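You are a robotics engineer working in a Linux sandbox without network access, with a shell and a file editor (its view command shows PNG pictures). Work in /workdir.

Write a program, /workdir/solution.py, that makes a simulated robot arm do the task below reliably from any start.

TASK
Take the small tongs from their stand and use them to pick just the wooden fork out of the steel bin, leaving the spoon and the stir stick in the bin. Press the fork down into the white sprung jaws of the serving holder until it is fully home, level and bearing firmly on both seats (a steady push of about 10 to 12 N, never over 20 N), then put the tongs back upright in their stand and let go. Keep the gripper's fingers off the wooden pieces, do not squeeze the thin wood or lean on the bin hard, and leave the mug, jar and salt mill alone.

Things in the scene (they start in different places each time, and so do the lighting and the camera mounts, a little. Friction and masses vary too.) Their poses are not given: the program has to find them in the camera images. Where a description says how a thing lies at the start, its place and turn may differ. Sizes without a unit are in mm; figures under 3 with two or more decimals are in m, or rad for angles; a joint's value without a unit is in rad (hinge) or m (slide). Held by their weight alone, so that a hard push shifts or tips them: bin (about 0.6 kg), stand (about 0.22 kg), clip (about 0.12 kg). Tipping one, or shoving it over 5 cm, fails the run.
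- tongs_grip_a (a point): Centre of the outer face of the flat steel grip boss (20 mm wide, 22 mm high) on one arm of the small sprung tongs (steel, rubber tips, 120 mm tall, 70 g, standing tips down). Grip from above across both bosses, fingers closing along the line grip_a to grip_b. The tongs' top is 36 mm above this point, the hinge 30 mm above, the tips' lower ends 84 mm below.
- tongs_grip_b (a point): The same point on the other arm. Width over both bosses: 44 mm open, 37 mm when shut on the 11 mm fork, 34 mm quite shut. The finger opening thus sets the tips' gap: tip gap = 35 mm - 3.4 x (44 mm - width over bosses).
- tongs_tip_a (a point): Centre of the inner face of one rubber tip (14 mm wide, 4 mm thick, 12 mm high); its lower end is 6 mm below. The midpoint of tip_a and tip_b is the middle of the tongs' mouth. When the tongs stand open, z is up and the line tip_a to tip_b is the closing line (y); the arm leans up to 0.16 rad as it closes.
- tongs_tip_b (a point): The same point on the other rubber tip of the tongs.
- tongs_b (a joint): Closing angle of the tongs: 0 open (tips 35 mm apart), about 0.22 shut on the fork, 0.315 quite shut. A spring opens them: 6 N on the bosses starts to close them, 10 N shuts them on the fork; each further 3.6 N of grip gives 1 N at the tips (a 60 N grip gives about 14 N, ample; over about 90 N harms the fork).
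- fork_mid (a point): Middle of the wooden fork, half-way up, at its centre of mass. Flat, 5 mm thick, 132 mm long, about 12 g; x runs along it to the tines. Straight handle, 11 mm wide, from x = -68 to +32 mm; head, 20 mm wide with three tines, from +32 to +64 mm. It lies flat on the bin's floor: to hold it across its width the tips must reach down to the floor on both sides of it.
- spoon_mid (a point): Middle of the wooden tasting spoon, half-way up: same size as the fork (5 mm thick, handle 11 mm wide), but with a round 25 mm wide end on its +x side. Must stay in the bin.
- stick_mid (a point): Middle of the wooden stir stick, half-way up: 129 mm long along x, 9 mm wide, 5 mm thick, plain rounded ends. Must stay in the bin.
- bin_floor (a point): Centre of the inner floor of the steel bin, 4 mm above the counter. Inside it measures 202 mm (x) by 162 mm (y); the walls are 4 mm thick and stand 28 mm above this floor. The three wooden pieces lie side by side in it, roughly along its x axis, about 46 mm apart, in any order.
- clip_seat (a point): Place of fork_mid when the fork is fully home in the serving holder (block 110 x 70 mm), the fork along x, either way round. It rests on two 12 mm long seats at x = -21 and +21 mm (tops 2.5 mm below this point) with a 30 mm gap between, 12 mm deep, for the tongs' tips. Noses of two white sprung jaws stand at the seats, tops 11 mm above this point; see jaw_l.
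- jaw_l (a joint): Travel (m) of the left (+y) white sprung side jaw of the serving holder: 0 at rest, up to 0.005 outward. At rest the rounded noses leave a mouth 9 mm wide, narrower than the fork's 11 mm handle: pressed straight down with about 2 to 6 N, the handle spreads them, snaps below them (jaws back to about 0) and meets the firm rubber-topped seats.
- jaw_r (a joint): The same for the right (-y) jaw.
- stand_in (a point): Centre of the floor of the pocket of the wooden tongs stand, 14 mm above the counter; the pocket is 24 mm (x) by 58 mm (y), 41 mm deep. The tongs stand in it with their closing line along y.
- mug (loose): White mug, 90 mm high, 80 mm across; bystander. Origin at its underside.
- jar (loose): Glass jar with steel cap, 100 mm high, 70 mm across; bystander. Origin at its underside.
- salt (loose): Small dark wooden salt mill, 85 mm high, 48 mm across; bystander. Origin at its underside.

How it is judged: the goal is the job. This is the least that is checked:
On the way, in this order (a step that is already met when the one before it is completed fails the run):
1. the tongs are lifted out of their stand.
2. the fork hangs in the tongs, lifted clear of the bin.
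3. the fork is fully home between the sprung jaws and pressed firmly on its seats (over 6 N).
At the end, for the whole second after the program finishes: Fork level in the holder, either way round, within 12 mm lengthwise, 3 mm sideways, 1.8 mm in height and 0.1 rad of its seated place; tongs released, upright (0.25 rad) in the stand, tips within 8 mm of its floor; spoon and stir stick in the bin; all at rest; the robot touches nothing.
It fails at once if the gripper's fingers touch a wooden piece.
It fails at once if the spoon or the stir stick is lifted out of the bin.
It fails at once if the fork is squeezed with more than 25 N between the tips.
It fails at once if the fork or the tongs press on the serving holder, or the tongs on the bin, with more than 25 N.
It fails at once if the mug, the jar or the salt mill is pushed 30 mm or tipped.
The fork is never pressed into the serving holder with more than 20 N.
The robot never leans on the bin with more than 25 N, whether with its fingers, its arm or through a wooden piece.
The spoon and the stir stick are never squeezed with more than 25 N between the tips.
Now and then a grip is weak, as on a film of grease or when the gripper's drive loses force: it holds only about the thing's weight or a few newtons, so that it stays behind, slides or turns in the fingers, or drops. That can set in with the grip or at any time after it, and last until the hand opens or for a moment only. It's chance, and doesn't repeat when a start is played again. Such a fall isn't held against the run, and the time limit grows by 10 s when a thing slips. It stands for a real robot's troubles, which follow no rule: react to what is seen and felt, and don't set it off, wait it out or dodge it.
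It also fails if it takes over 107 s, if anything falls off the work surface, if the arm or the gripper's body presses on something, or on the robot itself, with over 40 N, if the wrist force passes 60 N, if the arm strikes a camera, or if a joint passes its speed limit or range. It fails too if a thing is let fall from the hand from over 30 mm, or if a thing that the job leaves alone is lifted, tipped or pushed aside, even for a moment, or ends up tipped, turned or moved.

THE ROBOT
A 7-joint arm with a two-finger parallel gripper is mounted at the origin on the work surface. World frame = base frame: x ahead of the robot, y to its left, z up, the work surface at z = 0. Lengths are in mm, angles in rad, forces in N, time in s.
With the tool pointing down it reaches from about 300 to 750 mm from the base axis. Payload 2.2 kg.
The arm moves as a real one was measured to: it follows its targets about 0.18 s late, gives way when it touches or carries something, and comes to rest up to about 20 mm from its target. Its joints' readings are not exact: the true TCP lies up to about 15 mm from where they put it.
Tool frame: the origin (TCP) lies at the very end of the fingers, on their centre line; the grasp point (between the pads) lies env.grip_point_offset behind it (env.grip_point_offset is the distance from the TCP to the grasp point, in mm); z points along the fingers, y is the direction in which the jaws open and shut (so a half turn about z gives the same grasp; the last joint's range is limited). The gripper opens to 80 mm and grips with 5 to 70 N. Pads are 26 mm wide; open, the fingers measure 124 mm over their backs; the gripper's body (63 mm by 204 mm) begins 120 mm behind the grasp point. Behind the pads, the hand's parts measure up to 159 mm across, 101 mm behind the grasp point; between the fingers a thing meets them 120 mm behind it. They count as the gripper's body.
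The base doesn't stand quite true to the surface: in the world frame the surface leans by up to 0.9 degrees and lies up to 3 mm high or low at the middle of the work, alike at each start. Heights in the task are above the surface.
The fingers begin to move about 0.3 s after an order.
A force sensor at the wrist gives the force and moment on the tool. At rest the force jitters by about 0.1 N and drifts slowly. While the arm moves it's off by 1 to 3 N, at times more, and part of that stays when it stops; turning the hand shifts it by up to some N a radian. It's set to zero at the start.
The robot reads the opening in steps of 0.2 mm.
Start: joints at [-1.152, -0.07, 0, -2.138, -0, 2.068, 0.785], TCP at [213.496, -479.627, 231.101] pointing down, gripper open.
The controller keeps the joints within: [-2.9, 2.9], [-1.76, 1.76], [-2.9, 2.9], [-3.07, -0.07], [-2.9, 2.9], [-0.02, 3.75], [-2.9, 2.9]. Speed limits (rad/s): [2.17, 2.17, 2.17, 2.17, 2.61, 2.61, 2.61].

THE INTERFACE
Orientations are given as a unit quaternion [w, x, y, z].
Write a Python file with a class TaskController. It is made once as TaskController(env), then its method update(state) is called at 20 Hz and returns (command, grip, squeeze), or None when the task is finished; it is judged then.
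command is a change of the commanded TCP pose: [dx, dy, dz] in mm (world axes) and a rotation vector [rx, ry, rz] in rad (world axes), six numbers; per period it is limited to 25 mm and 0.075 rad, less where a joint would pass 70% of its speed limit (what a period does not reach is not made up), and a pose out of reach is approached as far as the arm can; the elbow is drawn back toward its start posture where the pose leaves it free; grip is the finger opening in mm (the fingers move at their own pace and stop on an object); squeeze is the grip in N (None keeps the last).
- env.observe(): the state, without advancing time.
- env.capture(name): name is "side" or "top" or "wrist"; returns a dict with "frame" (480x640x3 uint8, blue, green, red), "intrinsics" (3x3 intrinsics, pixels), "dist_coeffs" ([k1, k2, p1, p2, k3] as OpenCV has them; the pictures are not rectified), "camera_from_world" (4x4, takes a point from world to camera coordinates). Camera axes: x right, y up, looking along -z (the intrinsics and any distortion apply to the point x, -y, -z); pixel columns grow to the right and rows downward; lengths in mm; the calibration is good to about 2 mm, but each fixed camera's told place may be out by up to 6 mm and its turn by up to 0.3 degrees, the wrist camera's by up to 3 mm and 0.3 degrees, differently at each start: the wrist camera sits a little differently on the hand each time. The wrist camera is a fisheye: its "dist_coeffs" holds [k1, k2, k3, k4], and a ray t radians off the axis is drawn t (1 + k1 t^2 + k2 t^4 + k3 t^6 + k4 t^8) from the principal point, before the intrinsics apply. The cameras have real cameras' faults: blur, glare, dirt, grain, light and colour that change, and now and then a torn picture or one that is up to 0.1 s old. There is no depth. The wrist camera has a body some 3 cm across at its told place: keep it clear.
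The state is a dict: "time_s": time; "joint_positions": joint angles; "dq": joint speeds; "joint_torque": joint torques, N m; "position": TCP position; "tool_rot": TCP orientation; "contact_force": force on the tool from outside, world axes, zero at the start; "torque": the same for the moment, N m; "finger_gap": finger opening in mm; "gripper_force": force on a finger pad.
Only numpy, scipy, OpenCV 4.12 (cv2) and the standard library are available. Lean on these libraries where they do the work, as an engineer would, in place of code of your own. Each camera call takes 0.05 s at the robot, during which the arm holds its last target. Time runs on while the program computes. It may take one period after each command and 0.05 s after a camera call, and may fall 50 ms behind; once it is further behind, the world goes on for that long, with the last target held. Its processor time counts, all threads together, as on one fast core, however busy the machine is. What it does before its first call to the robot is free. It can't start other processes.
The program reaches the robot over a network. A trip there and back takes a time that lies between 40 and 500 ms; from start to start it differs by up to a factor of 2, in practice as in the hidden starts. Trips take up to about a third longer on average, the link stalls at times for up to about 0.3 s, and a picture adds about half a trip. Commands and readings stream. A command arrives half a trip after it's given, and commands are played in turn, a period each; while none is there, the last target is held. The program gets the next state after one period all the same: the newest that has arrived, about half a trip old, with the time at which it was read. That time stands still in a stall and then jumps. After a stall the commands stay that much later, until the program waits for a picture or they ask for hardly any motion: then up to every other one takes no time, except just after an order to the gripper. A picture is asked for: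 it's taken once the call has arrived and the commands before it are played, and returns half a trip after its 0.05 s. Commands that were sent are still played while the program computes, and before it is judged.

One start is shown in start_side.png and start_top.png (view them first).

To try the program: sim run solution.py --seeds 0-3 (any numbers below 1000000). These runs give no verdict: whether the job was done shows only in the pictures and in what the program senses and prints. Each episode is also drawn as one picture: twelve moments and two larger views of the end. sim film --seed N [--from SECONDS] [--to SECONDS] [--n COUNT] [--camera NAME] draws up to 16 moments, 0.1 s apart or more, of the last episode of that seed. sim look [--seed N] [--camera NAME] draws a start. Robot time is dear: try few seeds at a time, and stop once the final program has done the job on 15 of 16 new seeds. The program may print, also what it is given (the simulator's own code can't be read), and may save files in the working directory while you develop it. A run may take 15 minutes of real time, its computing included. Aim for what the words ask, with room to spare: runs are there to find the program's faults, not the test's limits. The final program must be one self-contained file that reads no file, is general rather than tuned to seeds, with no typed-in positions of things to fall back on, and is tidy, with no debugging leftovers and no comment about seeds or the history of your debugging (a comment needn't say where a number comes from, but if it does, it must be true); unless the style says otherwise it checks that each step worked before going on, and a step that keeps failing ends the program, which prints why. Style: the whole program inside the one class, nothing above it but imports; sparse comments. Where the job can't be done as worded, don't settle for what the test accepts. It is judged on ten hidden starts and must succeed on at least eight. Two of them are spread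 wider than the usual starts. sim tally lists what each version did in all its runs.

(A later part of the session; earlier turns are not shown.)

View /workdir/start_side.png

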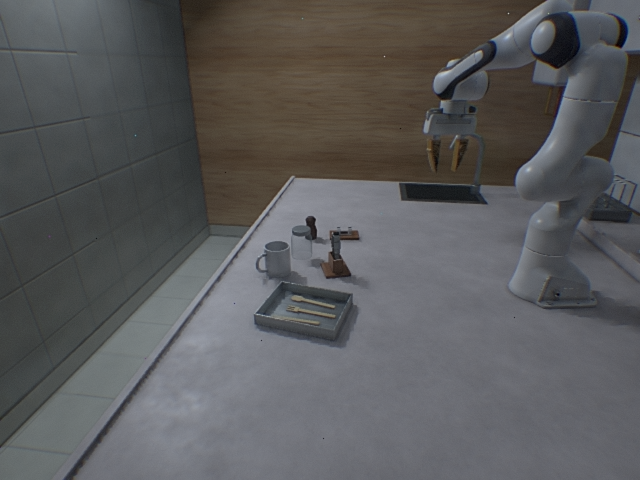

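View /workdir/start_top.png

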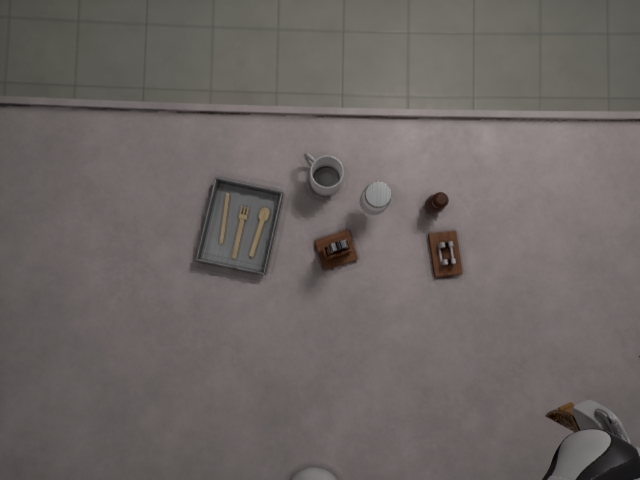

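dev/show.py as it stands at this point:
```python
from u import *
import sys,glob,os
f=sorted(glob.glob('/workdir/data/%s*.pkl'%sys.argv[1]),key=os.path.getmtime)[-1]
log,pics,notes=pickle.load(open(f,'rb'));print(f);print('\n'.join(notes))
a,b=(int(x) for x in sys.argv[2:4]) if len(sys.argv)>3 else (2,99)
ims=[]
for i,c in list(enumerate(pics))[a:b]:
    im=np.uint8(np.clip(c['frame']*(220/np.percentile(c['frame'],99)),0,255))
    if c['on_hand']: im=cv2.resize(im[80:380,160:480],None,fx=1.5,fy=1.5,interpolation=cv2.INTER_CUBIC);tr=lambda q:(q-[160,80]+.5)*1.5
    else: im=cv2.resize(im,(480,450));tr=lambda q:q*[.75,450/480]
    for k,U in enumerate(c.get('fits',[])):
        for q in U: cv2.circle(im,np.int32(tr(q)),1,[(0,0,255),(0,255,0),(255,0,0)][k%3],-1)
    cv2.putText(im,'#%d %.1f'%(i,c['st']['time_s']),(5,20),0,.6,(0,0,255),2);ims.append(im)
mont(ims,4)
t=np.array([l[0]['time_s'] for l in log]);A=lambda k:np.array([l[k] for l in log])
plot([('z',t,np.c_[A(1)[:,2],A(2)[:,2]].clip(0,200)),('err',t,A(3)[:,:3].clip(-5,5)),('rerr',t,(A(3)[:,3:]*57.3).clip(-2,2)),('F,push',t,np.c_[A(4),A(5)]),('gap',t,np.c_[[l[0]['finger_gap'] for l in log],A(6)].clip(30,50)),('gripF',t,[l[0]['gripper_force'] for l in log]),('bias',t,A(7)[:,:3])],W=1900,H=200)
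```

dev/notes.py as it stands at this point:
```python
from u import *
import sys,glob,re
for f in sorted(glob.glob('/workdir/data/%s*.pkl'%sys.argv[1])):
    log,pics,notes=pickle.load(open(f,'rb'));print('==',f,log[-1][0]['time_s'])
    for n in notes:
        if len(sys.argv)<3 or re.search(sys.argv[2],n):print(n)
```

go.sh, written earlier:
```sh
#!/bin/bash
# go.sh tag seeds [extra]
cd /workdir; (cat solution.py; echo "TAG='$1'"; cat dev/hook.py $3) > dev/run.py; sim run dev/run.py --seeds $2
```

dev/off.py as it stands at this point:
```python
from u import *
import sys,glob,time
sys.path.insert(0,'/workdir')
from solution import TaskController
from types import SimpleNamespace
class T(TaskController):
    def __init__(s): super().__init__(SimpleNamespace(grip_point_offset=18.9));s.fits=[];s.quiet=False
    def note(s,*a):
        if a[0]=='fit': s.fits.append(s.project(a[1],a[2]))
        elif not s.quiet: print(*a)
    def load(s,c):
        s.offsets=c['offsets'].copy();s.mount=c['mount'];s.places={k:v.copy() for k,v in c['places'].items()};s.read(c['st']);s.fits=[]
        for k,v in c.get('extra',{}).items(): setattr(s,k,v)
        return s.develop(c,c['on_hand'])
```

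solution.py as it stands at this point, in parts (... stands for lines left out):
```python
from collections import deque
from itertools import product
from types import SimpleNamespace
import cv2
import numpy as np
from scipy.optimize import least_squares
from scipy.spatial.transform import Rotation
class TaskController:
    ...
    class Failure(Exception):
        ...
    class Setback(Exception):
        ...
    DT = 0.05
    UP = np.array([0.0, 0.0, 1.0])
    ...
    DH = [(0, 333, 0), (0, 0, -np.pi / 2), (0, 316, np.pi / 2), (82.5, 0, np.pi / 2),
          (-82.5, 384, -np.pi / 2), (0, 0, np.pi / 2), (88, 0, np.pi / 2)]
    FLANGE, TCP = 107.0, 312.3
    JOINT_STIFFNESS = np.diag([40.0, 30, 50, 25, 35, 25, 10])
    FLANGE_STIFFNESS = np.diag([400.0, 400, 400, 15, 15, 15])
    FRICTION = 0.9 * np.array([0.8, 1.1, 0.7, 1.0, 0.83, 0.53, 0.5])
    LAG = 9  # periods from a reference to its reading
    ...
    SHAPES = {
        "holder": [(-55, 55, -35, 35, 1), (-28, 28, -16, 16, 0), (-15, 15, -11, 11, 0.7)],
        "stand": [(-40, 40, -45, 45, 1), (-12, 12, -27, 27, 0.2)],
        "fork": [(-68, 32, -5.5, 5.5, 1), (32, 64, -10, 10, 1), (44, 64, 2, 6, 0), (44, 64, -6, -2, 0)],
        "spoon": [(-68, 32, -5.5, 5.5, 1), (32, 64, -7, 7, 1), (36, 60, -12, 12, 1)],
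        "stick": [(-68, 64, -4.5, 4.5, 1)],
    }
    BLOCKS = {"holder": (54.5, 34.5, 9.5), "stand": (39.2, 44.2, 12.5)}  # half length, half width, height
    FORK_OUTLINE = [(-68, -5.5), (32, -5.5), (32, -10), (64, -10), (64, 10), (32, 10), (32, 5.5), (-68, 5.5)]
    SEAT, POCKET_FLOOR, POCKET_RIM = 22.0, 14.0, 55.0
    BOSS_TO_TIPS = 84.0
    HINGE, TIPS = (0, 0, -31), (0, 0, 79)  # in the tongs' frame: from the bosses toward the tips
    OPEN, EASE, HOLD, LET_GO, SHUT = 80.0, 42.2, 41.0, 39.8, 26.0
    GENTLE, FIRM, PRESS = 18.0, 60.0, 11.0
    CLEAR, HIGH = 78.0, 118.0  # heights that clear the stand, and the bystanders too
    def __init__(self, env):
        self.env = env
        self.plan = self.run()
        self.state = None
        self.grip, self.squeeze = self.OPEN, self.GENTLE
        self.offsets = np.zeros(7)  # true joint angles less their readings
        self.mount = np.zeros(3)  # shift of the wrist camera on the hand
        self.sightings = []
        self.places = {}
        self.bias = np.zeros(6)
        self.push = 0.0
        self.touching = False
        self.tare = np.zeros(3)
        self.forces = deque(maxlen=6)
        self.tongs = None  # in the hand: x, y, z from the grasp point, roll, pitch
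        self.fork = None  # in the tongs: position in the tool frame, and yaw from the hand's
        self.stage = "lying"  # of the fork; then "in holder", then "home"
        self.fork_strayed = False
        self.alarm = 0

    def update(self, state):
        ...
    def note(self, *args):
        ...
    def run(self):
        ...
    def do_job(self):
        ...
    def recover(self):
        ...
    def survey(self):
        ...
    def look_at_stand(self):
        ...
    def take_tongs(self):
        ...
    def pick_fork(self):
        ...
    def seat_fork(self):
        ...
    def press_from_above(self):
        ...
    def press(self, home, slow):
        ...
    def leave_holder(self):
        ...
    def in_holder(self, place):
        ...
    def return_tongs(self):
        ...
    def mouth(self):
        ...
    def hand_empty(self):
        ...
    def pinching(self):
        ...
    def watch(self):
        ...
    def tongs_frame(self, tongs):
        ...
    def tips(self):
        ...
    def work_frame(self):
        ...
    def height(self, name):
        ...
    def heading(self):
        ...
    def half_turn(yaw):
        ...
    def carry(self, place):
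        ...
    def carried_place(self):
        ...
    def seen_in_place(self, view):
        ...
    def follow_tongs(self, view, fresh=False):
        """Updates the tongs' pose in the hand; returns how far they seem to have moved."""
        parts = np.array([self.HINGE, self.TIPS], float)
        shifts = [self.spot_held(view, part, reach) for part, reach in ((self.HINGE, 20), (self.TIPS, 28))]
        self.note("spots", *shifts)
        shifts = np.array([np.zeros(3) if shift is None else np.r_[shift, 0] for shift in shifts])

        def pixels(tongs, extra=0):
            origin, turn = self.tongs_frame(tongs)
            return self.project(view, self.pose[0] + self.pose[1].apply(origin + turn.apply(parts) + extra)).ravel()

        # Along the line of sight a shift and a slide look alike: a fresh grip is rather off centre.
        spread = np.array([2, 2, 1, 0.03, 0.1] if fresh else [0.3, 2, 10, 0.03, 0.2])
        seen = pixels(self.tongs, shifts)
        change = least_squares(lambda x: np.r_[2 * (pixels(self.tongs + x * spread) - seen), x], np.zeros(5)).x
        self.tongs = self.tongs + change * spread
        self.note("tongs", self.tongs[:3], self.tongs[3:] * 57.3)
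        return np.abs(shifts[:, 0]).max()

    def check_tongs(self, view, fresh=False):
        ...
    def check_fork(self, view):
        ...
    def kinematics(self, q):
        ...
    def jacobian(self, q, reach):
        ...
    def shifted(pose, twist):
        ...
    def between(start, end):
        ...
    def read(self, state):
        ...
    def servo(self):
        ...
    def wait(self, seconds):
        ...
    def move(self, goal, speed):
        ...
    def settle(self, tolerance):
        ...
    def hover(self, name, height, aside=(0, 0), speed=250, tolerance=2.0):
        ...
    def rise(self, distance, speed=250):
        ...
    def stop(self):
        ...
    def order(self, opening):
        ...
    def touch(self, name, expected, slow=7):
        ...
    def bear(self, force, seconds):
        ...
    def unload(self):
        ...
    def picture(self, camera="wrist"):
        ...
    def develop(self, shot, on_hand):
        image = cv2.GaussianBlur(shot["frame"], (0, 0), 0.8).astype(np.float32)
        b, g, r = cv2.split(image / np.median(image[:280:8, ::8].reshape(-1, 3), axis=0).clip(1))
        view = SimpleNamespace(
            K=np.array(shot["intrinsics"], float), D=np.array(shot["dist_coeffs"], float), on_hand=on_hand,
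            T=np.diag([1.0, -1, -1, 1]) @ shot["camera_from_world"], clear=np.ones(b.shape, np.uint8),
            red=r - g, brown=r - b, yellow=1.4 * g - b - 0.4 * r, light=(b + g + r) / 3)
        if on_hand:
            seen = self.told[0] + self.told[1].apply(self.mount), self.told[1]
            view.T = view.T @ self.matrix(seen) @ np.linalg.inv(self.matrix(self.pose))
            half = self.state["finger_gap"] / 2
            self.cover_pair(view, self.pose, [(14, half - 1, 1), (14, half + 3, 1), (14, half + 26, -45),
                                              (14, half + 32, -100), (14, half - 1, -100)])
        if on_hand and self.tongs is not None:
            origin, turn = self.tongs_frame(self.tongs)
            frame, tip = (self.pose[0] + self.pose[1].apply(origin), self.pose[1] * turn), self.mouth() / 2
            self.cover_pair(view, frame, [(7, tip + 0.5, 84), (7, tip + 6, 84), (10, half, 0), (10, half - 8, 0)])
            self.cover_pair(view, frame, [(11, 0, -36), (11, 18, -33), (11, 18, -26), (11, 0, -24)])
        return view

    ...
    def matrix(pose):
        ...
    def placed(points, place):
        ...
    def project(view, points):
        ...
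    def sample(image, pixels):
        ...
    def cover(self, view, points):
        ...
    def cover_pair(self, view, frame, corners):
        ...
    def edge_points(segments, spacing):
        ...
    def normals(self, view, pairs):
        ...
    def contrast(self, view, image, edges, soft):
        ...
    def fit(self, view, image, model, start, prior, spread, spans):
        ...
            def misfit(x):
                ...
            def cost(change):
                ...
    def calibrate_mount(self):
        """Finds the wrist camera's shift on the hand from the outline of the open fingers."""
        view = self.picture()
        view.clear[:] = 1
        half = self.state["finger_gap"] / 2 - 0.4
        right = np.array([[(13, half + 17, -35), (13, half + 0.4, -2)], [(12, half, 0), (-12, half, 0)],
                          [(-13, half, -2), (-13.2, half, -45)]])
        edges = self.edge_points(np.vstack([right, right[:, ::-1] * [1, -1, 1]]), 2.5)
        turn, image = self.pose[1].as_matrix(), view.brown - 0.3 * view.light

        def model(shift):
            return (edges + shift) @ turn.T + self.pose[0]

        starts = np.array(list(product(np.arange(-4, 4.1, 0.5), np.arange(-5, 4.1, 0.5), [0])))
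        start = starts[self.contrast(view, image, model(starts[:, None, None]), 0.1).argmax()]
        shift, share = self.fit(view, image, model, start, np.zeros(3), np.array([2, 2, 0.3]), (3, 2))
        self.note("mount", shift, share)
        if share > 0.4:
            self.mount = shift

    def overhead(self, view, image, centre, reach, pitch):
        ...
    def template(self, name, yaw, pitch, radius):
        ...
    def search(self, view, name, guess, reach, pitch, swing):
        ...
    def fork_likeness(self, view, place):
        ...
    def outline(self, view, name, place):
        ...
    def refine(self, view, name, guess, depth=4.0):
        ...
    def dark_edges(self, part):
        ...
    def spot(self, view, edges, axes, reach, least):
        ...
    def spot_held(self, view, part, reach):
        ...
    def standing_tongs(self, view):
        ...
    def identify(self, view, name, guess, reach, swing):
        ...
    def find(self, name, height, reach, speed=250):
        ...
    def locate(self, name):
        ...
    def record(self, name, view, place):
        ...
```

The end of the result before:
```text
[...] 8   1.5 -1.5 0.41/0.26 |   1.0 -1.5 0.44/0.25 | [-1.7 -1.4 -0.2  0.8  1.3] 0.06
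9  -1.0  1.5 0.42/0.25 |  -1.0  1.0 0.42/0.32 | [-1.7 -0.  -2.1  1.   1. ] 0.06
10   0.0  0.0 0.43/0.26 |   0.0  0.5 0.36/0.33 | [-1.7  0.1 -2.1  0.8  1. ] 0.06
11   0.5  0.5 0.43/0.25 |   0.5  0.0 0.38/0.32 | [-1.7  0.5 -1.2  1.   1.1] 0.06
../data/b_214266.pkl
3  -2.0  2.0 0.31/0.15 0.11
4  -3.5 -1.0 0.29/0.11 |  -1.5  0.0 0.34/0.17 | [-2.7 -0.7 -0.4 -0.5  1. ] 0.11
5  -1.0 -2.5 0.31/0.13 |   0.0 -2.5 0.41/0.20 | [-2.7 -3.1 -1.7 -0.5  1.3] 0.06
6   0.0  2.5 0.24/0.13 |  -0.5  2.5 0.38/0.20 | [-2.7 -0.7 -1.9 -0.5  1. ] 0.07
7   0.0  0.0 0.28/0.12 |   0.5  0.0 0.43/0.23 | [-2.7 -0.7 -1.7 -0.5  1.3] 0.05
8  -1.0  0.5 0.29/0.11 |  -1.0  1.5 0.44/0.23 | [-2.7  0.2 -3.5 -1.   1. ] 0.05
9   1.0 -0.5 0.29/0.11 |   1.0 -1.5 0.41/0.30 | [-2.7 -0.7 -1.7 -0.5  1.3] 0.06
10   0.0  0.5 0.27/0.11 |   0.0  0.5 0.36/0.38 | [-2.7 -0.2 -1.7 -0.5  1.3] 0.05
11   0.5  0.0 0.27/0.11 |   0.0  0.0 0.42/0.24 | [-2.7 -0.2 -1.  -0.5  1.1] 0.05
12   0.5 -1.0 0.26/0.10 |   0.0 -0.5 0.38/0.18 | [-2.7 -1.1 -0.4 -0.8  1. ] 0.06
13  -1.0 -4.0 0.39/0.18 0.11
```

```bash
cd /workdir/dev; python3 - <<'E'
from off import *
ims=[]
for f in ('147056','176175','188313','214266'):
    log,pics,notes=pickle.load(open(f'../data/b_{f}.pkl','rb'));ims+=[zoom(pics[3],315,270,100,2),zoom(pics[12],315,270,100,2),zoom(pics[13],315,220,66,3)[:400,:400]]
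ims=[cv2.resize(i,(400,400)) for i in ims]
mont(ims,3)
E
python3 show.py b_147056 >/dev/null; python3 - <<'E'
from off import *
ims=[]
for f in ('147056','176175','188313','214266'):
    log,pics,notes=pickle.load(open(f'../data/b_{f}.pkl','rb'));ims+=[zoom(pics[3],315,270,100,2),zoom(pics[12],315,270,100,2),zoom(pics[13],315,220,66,3)[:400,:400]]
mont([cv2.resize(i,(400,400)) for i in ims],3)
E
```

View /workdir/m.png

View /workdir/p.png

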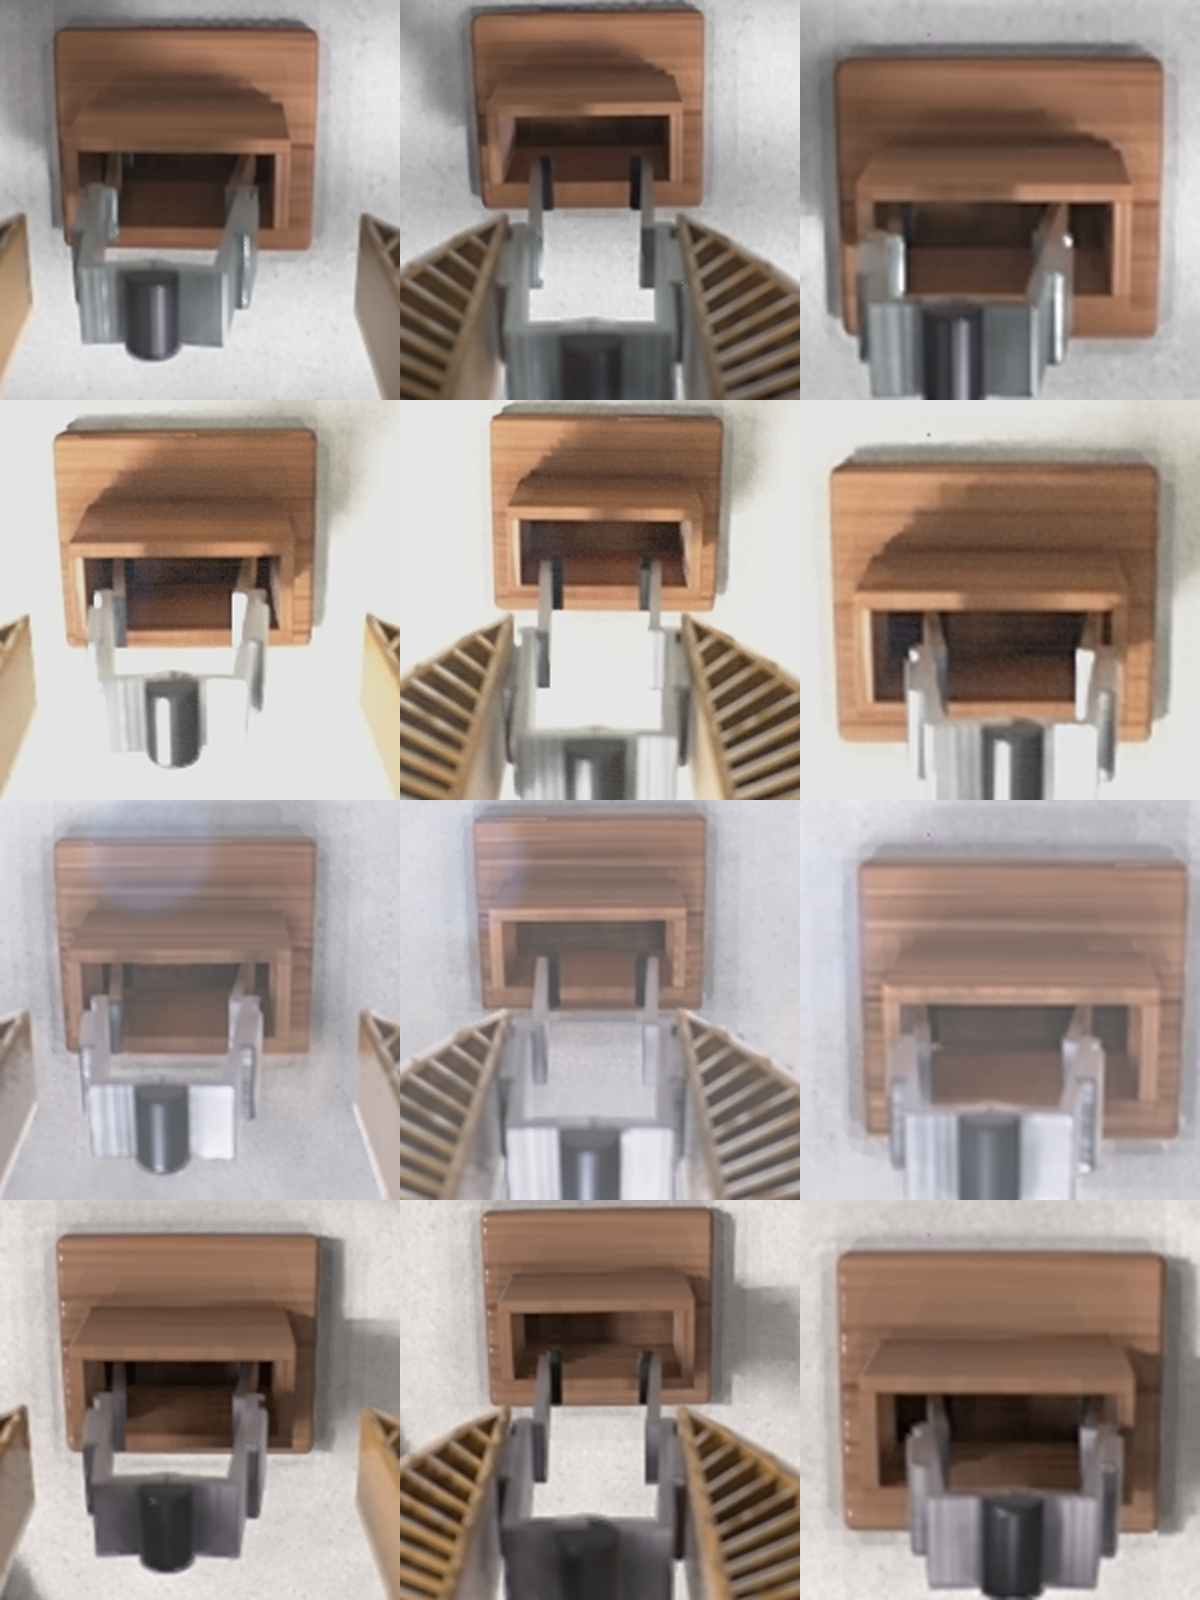

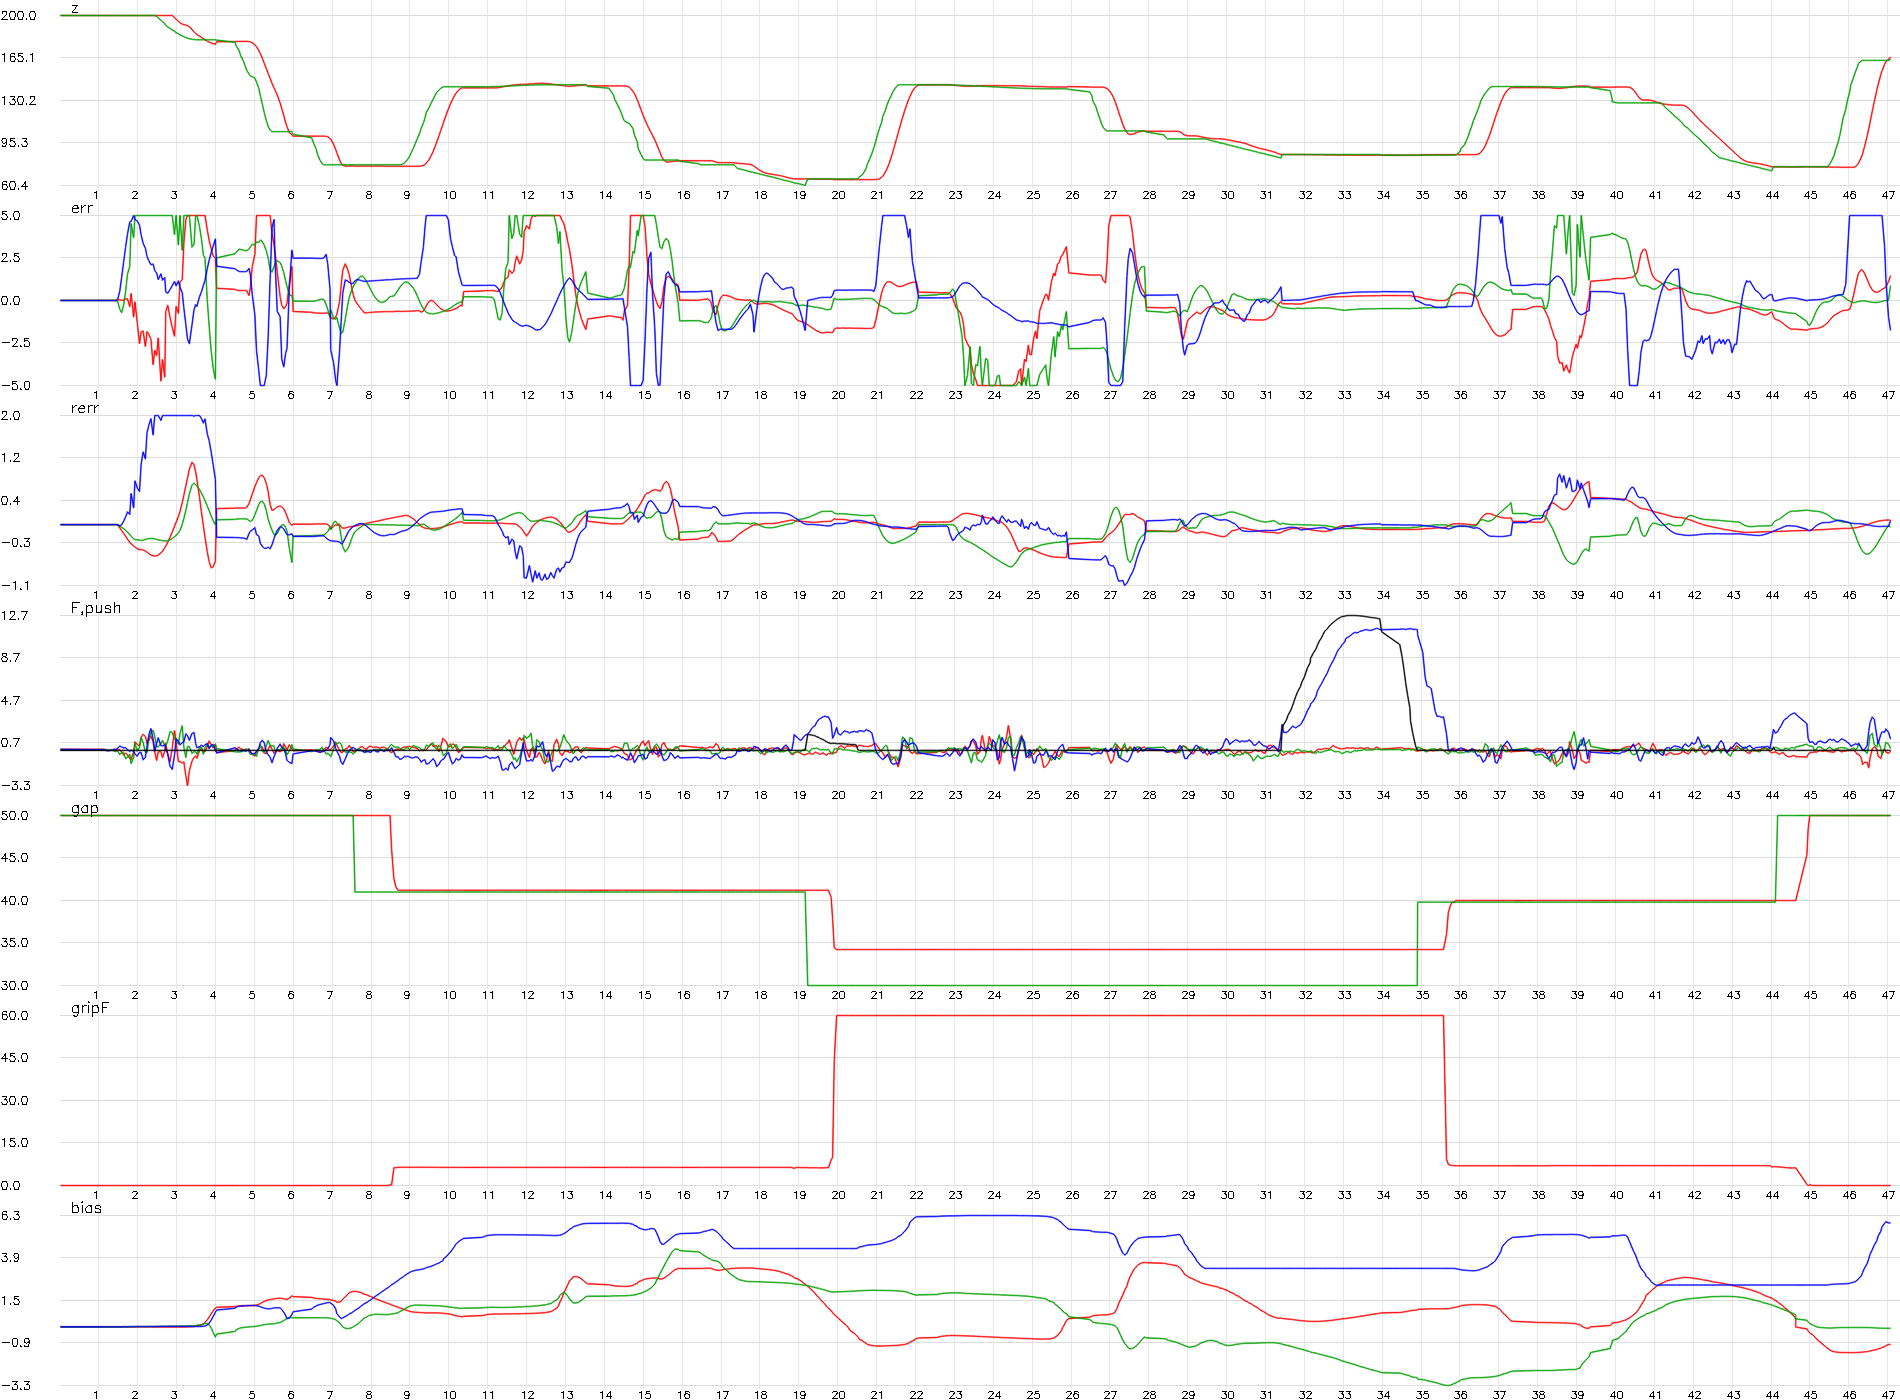

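```bash
cd /workdir; cat > dev/ed.py <<'E'
src=open('/workdir/solution.py').read()
def rep(a,b,new):
    global src
    i=src.index(a);j=src.index(b,i) if b else len(src);src=src[:i]+new+src[j:]
def sub(a,b,n=1):
    global src
    assert src.count(a)==n,(a,src.count(a))
    src=src.replace(a,b)
def save(): open('/workdir/solution.py','w').write(src)
E
python3 - <<'E'
exec(open('dev/ed.py').read())
sub('''        if on_hand:
            seen = self.told[0] + self.told[1].apply(self.mount), self.told[1]
            view.T = view.T @ self.matrix(seen) @ np.linalg.inv(self.matrix(self.pose))
''','''        if on_hand:
            # The hand may have crept on since: take its pose from the picture's own.
            if self.camera_from_tool is None:
                self.camera_from_tool = view.T @ self.matrix(self.told)
            hand = np.linalg.inv(view.T) @ self.camera_from_tool
            self.pose = self.shifted((hand[:3, 3], Rotation.from_matrix(hand[:3, :3])), self.J @ self.offsets)
            view.T = (self.camera_from_tool @ self.matrix((self.mount, Rotation.identity()))
                      @ np.linalg.inv(self.matrix(self.pose)))
''')
sub("        self.sightings = []\n","        self.camera_from_tool = None\n        self.sightings = []\n")
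sub("self.bias = np.zeros(6)","self.bias = np.array([0.0, 0, 4, 0, 0, 0])  # the arm sags")
sub("(39.2, 44.2, 12.5)","(39.0, 43.9, 12.5)")
sub("[2, 2, 1, 0.03, 0.1] if fresh","[1.5, 2, 1.5, 0.03, 0.1] if fresh")
sub('''        shift, share = self.fit(view, image, model, start, np.zeros(3), np.array([2, 2, 0.3]), (3, 2))''','''        shift, share = self.fit(view, image, model, start, np.zeros(3), np.array([2, 2, 0.3]), (3, 2))''')
save()
E
sed -i "s/    def load(s,c):/    def load(s,c,first=None):\n        if first is not None: s.camera_from_tool=None;s.load(first)/" dev/off.py
dev/go.sh c 100-107; cd dev; python3 notes.py c_ 'lifted|tongs|floor|shut|carried|noses|seat|pocket|SETB|FAIL|Trace'
```

```text
seed 100: ran (47.08 s, 0.41 s of it while the program computed)
  peaks (forces smoothed over 0.04 s; joint_speed as a share of its limit): {'wrist_N': 10.8, 'joint_speed': 0.37}
  printed:
    Done: the fork is home and the tongs stand in their stand.
    data/c_166549.pkl
seed 101: ran (62.72 s, 1.2 s of it while the program computed)
  peaks (forces smoothed over 0.04 s; joint_speed as a share of its limit): {'wrist_N': 14.21, 'joint_speed': 0.32}
  printed:
    At 36 s the push did not come to bear.
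    Stopped: cannot find the fork.
    data/c_181534.pkl
seed 102: ran (49.32 s, 0.49 s of it while the program computed)
  peaks (forces smoothed over 0.04 s; joint_speed as a share of its limit): {'wrist_N': 10.38, 'joint_speed': 0.26}
  printed:
    Done: the fork is home and the tongs stand in their stand.
    data/c_170194.pkl
seed 103: ran (47.07 s, 0.47 s of it while the program computed)
  peaks (forces smoothed over 0.04 s; joint_speed as a share of its limit): {'wrist_N': 10.67, 'joint_speed': 0.22}
  printed:
    Done: the fork is home and the tongs stand in their stand.
    data/c_182164.pkl
seed 104: ran (47.24 s, 0.57 s of it while the program computed)
  peaks (forces smoothed over 0.04 s; joint_speed as a share of its limit): {'wrist_N': 10.52, 'joint_speed': 0.29}
  printed:
    Done: the fork is home and the tongs stand in their stand.
    data/c_165514.pkl
seed 105: ran (48.4 s, 0.47 s of it while the program computed)
  peaks (forces smoothed over 0.04 s; joint_speed as a share of its limit): {'wrist_N': 14.22, 'joint_speed': 0.26}
  printed:
    Done: the fork is home and the tongs stand in their stand.
    data/c_193309.pkl
seed 106: ran (63.22 s, 1.09 s of it while the program computed)
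  peaks (forces smoothed over 0.04 s; joint_speed as a share of its limit): {'wrist_N': 14.99, 'joint_speed': 0.46}
  printed:
    At 36 s the push did not come to bear.
    Stopped: cannot find the fork.
    data/c_165038.pkl
seed 107: ran (48.06 s, 0.57 s of it while the program computed)
  peaks (forces smoothed over 0.04 s; joint_speed as a share of its limit): {'wrist_N': 10.71, 'joint_speed': 0.27}
  printed:
    Done: the fork is home and the tongs stand in their stand.
    data/c_198290.pkl
seed 100 drawn, picture: /workdir/pics/film_18_100.png
seed 101 drawn, picture: /workdir/pics/film_18_101.png
seed 102 drawn, picture: /workdir/pics/film_18_102.png
seed 103 drawn, picture: /workdir/pics/film_18_103.png
seed 104 drawn, picture: /workdir/pics/film_18_104.png
seed 105 drawn, picture: /workdir/pics/film_18_105.png
seed 106 drawn, picture: /workdir/pics/film_18_106.png
seed 107 drawn, picture: /workdir/pics/film_18_107.png
8 run
== /workdir/data/c_165038.pkl 61.3583
 10.2 #4 lifted [-2.  -0.5]
 13.2 #5 tongs [-1.21  0.01 -0.65] [0.   0.69]
 15.3 #6 tongs [-1.21  0.01 -0.65] [0.   0.69]
 17.6 #6 floor 2.28
 18.3 #6 shut 34.23 60.00 11.23
 20.4 #7 tongs [-1.22  0.05 -2.24] [0.01 0.71]
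 20.4 #7 carried [-1.26  0.01 64.44] 179.87 0.91
 24.0 #8 tongs [-1.22  0.05 -2.24] [0.01 0.71]
 24.0 #8 carried [-1.01  0.19 64.44] 180.05 0.61
 26.2 #9 tongs [-1.21  0.04 -1.98] [0.01 1.01]
 26.2 #9 carried [-1.45  0.2  64.44] 180.11 0.57
 27.9 #9 noses 37.32
 35.9 #9 SETBACK the push did not come to bear
 40.8 #10 tongs [-1.21  0.17 -1.31] [-0.25  0.85]
 45.1 #10 pocket 16.60
 53.5 #13 lifted [ 0.  -0.5]
 61.7 #17 FAIL cannot find the fork
== /workdir/data/c_165514.pkl 45.8
  9.7 #4 lifted [ 0.  -0.5]
 13.5 #5 tongs [0.22 0.06 0.1 ] [-1.03  0.54]
 15.2 #6 tongs [0.22 0.06 0.1 ] [-1.03  0.54]
 17.7 #6 floor 1.88
 18.3 #6 shut 34.23 60.00 11.23
 20.2 #7 tongs [ 0.22  0.45 -1.23] [-0.76  0.86]
 20.2 #7 carried [-0.14  2.6  65.19] 0.20 0.95
 24.4 #8 tongs [ 0.22  0.1  -1.23] [-1.02  0.86]
 24.4 #8 carried [-0.56  1.98 65.19] 0.39 0.82
 26.5 #9 tongs [ 0.22  0.11 -1.49] [-1.01  0.56]
 26.5 #9 carried [-0.43  1.73 65.2 ] 0.09 0.89
 30.1 #9 noses 24.94
 33.0 #9 seat 24.44
 35.8 #10 seated [ 0.8   0.51 22.03] 0.82
 38.3 #11 tongs [ 0.22  0.22 -0.56] [-1.28  0.7 ]
 42.3 #11 pocket 15.83
== /workdir/data/c_166549.pkl 45.5667
 10.1 #4 lifted [-0.5  0. ]
 13.5 #5 tongs [0. 0. 0.] [0. 0.]
 15.4 #6 tongs [ 0.   -0.02  0.67] [-0.   -0.17]
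 17.4 #6 floor -0.25
 18.1 #6 shut 34.23 60.00 11.23
 20.1 #7 tongs [-0.    0.03 -1.32] [0.01 0.32]
 20.1 #7 carried [-1.76 -0.   65.77] -0.12 1.00
 23.9 #8 tongs [-0.    0.04 -1.58] [0.01 0.03]
 23.9 #8 carried [-2.48  0.27 65.77] 0.13 0.80
 25.8 #9 tongs [-0.    0.04 -1.58] [0.01 0.03]
 25.8 #9 carried [-2.47  0.11 65.77] 0.23 0.88
 29.5 #9 noses 22.86
 32.5 #9 seat 22.32
 35.4 #10 seated [-0.85  0.03 22.15] 0.57
 37.5 #11 tongs [-0.    0.02 -0.65] [0.   0.16]
 41.6 #11 pocket 14.58
== /workdir/data/c_170194.pkl 47.775
 11.0 #4 lifted [-2.  -1.5]
 14.5 #5 tongs [-1.09 -1.19 -0.62] [-0.51  0.95]
 16.4 #6 tongs [-1.09 -1.19 -0.62] [-0.51  0.95]
 18.4 #6 floor 1.65
 19.1 #6 shut 34.23 60.00 11.23
 21.1 #7 tongs [-1.09 -1.16 -1.94] [-0.5   1.27]
 21.1 #7 carried [-0.91 -0.16 64.47] -0.02 0.95
 25.0 #8 tongs [-1.1  -1.15 -2.2 ] [-0.49  0.97]
 25.0 #8 carried [-0.93 -0.46 64.47] -0.15 0.73
 27.1 #9 tongs [-1.09 -1.16 -1.94] [-0.5   1.27]
 27.1 #9 carried [-0.79 -0.48 64.47] 0.09 0.90
 30.8 #9 noses 25.86
 33.8 #9 seat 25.32
 36.9 #10 seated [ 0.49  0.7  21.78] 0.76
 39.4 #11 tongs [-1.09 -1.18 -1.28] [-0.5   1.11]
 43.7 #11 pocket 15.72
== /workdir/data/c_181534.pkl 60.8417
 10.2 #4 lifted [-1.  -0.5]
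 13.3 #5 tongs [-0.77  0.15 -0.41] [-0.25 -0.06]
 15.1 #6 tongs [-0.77 -0.21 -0.41] [-0.51 -0.06]
 18.2 #6 floor -2.79
 18.8 #6 shut 34.23 60.01 11.23
 20.8 #7 tongs [-0.77  0.18 -1.73] [-0.25  0.27]
 20.8 #7 carried [-2.18 -0.07 64.68] 0.13 0.86
 24.4 #8 tongs [-0.77  0.18 -1.73] [-0.25  0.27]
 24.4 #8 carried [-3.08  0.42 64.68] 0.10 0.66
 26.6 #9 tongs [-0.77  0.18 -1.98] [-0.24 -0.03]
 26.6 #9 carried [-4.61  0.37 64.67] 1.22 0.56
 28.4 #9 noses 36.60
 36.4 #9 SETBACK the push did not come to bear
 41.3 #10 tongs [-0.77 -0.2  -1.07] [-0.51  0.1 ]
 45.8 #10 pocket 15.06
 53.9 #13 lifted [ 0.  -0.5]
 61.1 #17 FAIL cannot find the fork
== /workdir/data/c_182164.pkl 45.5583
  9.7 #4 lifted [-1.  -0.5]
 12.8 #5 tongs [-0.55 -0.21 -0.3 ] [-0.51  0.48]
 14.8 #6 tongs [-0.55 -0.2  -0.97] [-0.51  0.64]
 16.8 #6 floor 3.00
 17.4 #6 shut 34.23 60.00 11.23
 19.8 #7 tongs [-0.55 -0.19 -1.63] [-0.5  0.8]
 19.8 #7 carried [-1.53  0.37 64.12] 0.22 0.97
 23.9 #8 tongs [-0.55 -0.19 -1.63] [-0.5  0.8]
 23.9 #8 carried [-1.39  0.43 64.12] 0.10 0.97
 26.0 #9 tongs [-0.55 -0.19 -1.63] [-0.5  0.8]
 26.0 #9 carried [-1.99  0.43 64.12] 0.21 0.93
 29.3 #9 noses 25.86
 32.2 #9 seat 25.33
 35.1 #10 seated [-0.45  0.46 22.01] 0.81
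 37.6 #11 tongs [-0.55 -0.2  -0.96] [-0.51  0.64]
 41.6 #11 pocket 16.53
== /workdir/data/c_193309.pkl 46.9
  9.9 #4 lifted [-0.5 -1. ]
 13.5 #5 tongs [-0.05 -0.43 -0.04] [-1.03  0.78]
 15.3 #6 tongs [-0.05 -0.43 -0.04] [-1.03  0.78]
 17.5 #6 floor -0.56
 18.2 #6 shut 34.23 56.18 10.73
 20.2 #7 tongs [-0.06 -0.07 -0.73] [-0.77  0.94]
 20.2 #7 carried [-0.55  1.38 65.03] -0.03 1.00
 23.9 #8 tongs [-0.06 -0.43 -0.73] [-1.03  0.94]
 23.9 #8 carried [-0.88  0.91 65.04] -0.17 1.00
 26.0 #9 tongs [-0.06 -0.43 -1.  ] [-1.02  0.64]
 26.0 #9 carried [-0.68  0.83 65.04] -0.28 0.92
 28.3 #9 noses 34.48
 33.5 #9 seat 23.32
 36.7 #10 seated [-0.53 -0.02 21.88] 0.79
 38.6 #11 tongs [-0.05 -0.44 -0.04] [-1.03  0.78]
 43.0 #11 pocket 14.80
== /workdir/data/c_198290.pkl 46.5333
 10.7 #4 lifted [-2.  -0.5]
 14.2 #5 tongs [-0.88 -0.35 -0.49] [-0.25  1.49]
 16.1 #6 tongs [-0.88 -0.35 -0.49] [-0.25  1.49]
 18.7 #6 floor -1.54
 19.4 #6 shut 34.23 60.15 11.25
 21.4 #7 tongs [-0.89 -0.18 -1.83] [-0.5   1.81]
 21.4 #7 carried [-0.6   0.   64.58] 0.14 0.83
 25.0 #8 tongs [-0.89 -0.18 -1.83] [-0.5   1.81]
 25.0 #8 carried [-0.85  0.44 64.58] -0.17 0.80
 26.8 #9 tongs [-0.89 -0.18 -1.83] [-0.5   1.81]
 26.8 #9 carried [-1.33  0.31 64.58] -0.28 0.92
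 30.4 #9 noses 25.61
 33.3 #9 seat 25.03
 36.3 #10 seated [-0.11  0.52 22.42] 0.83
 38.6 #11 tongs [-0.89 -0.19 -1.16] [-0.51  1.65]
 42.9 #11 pocket 15.05
```

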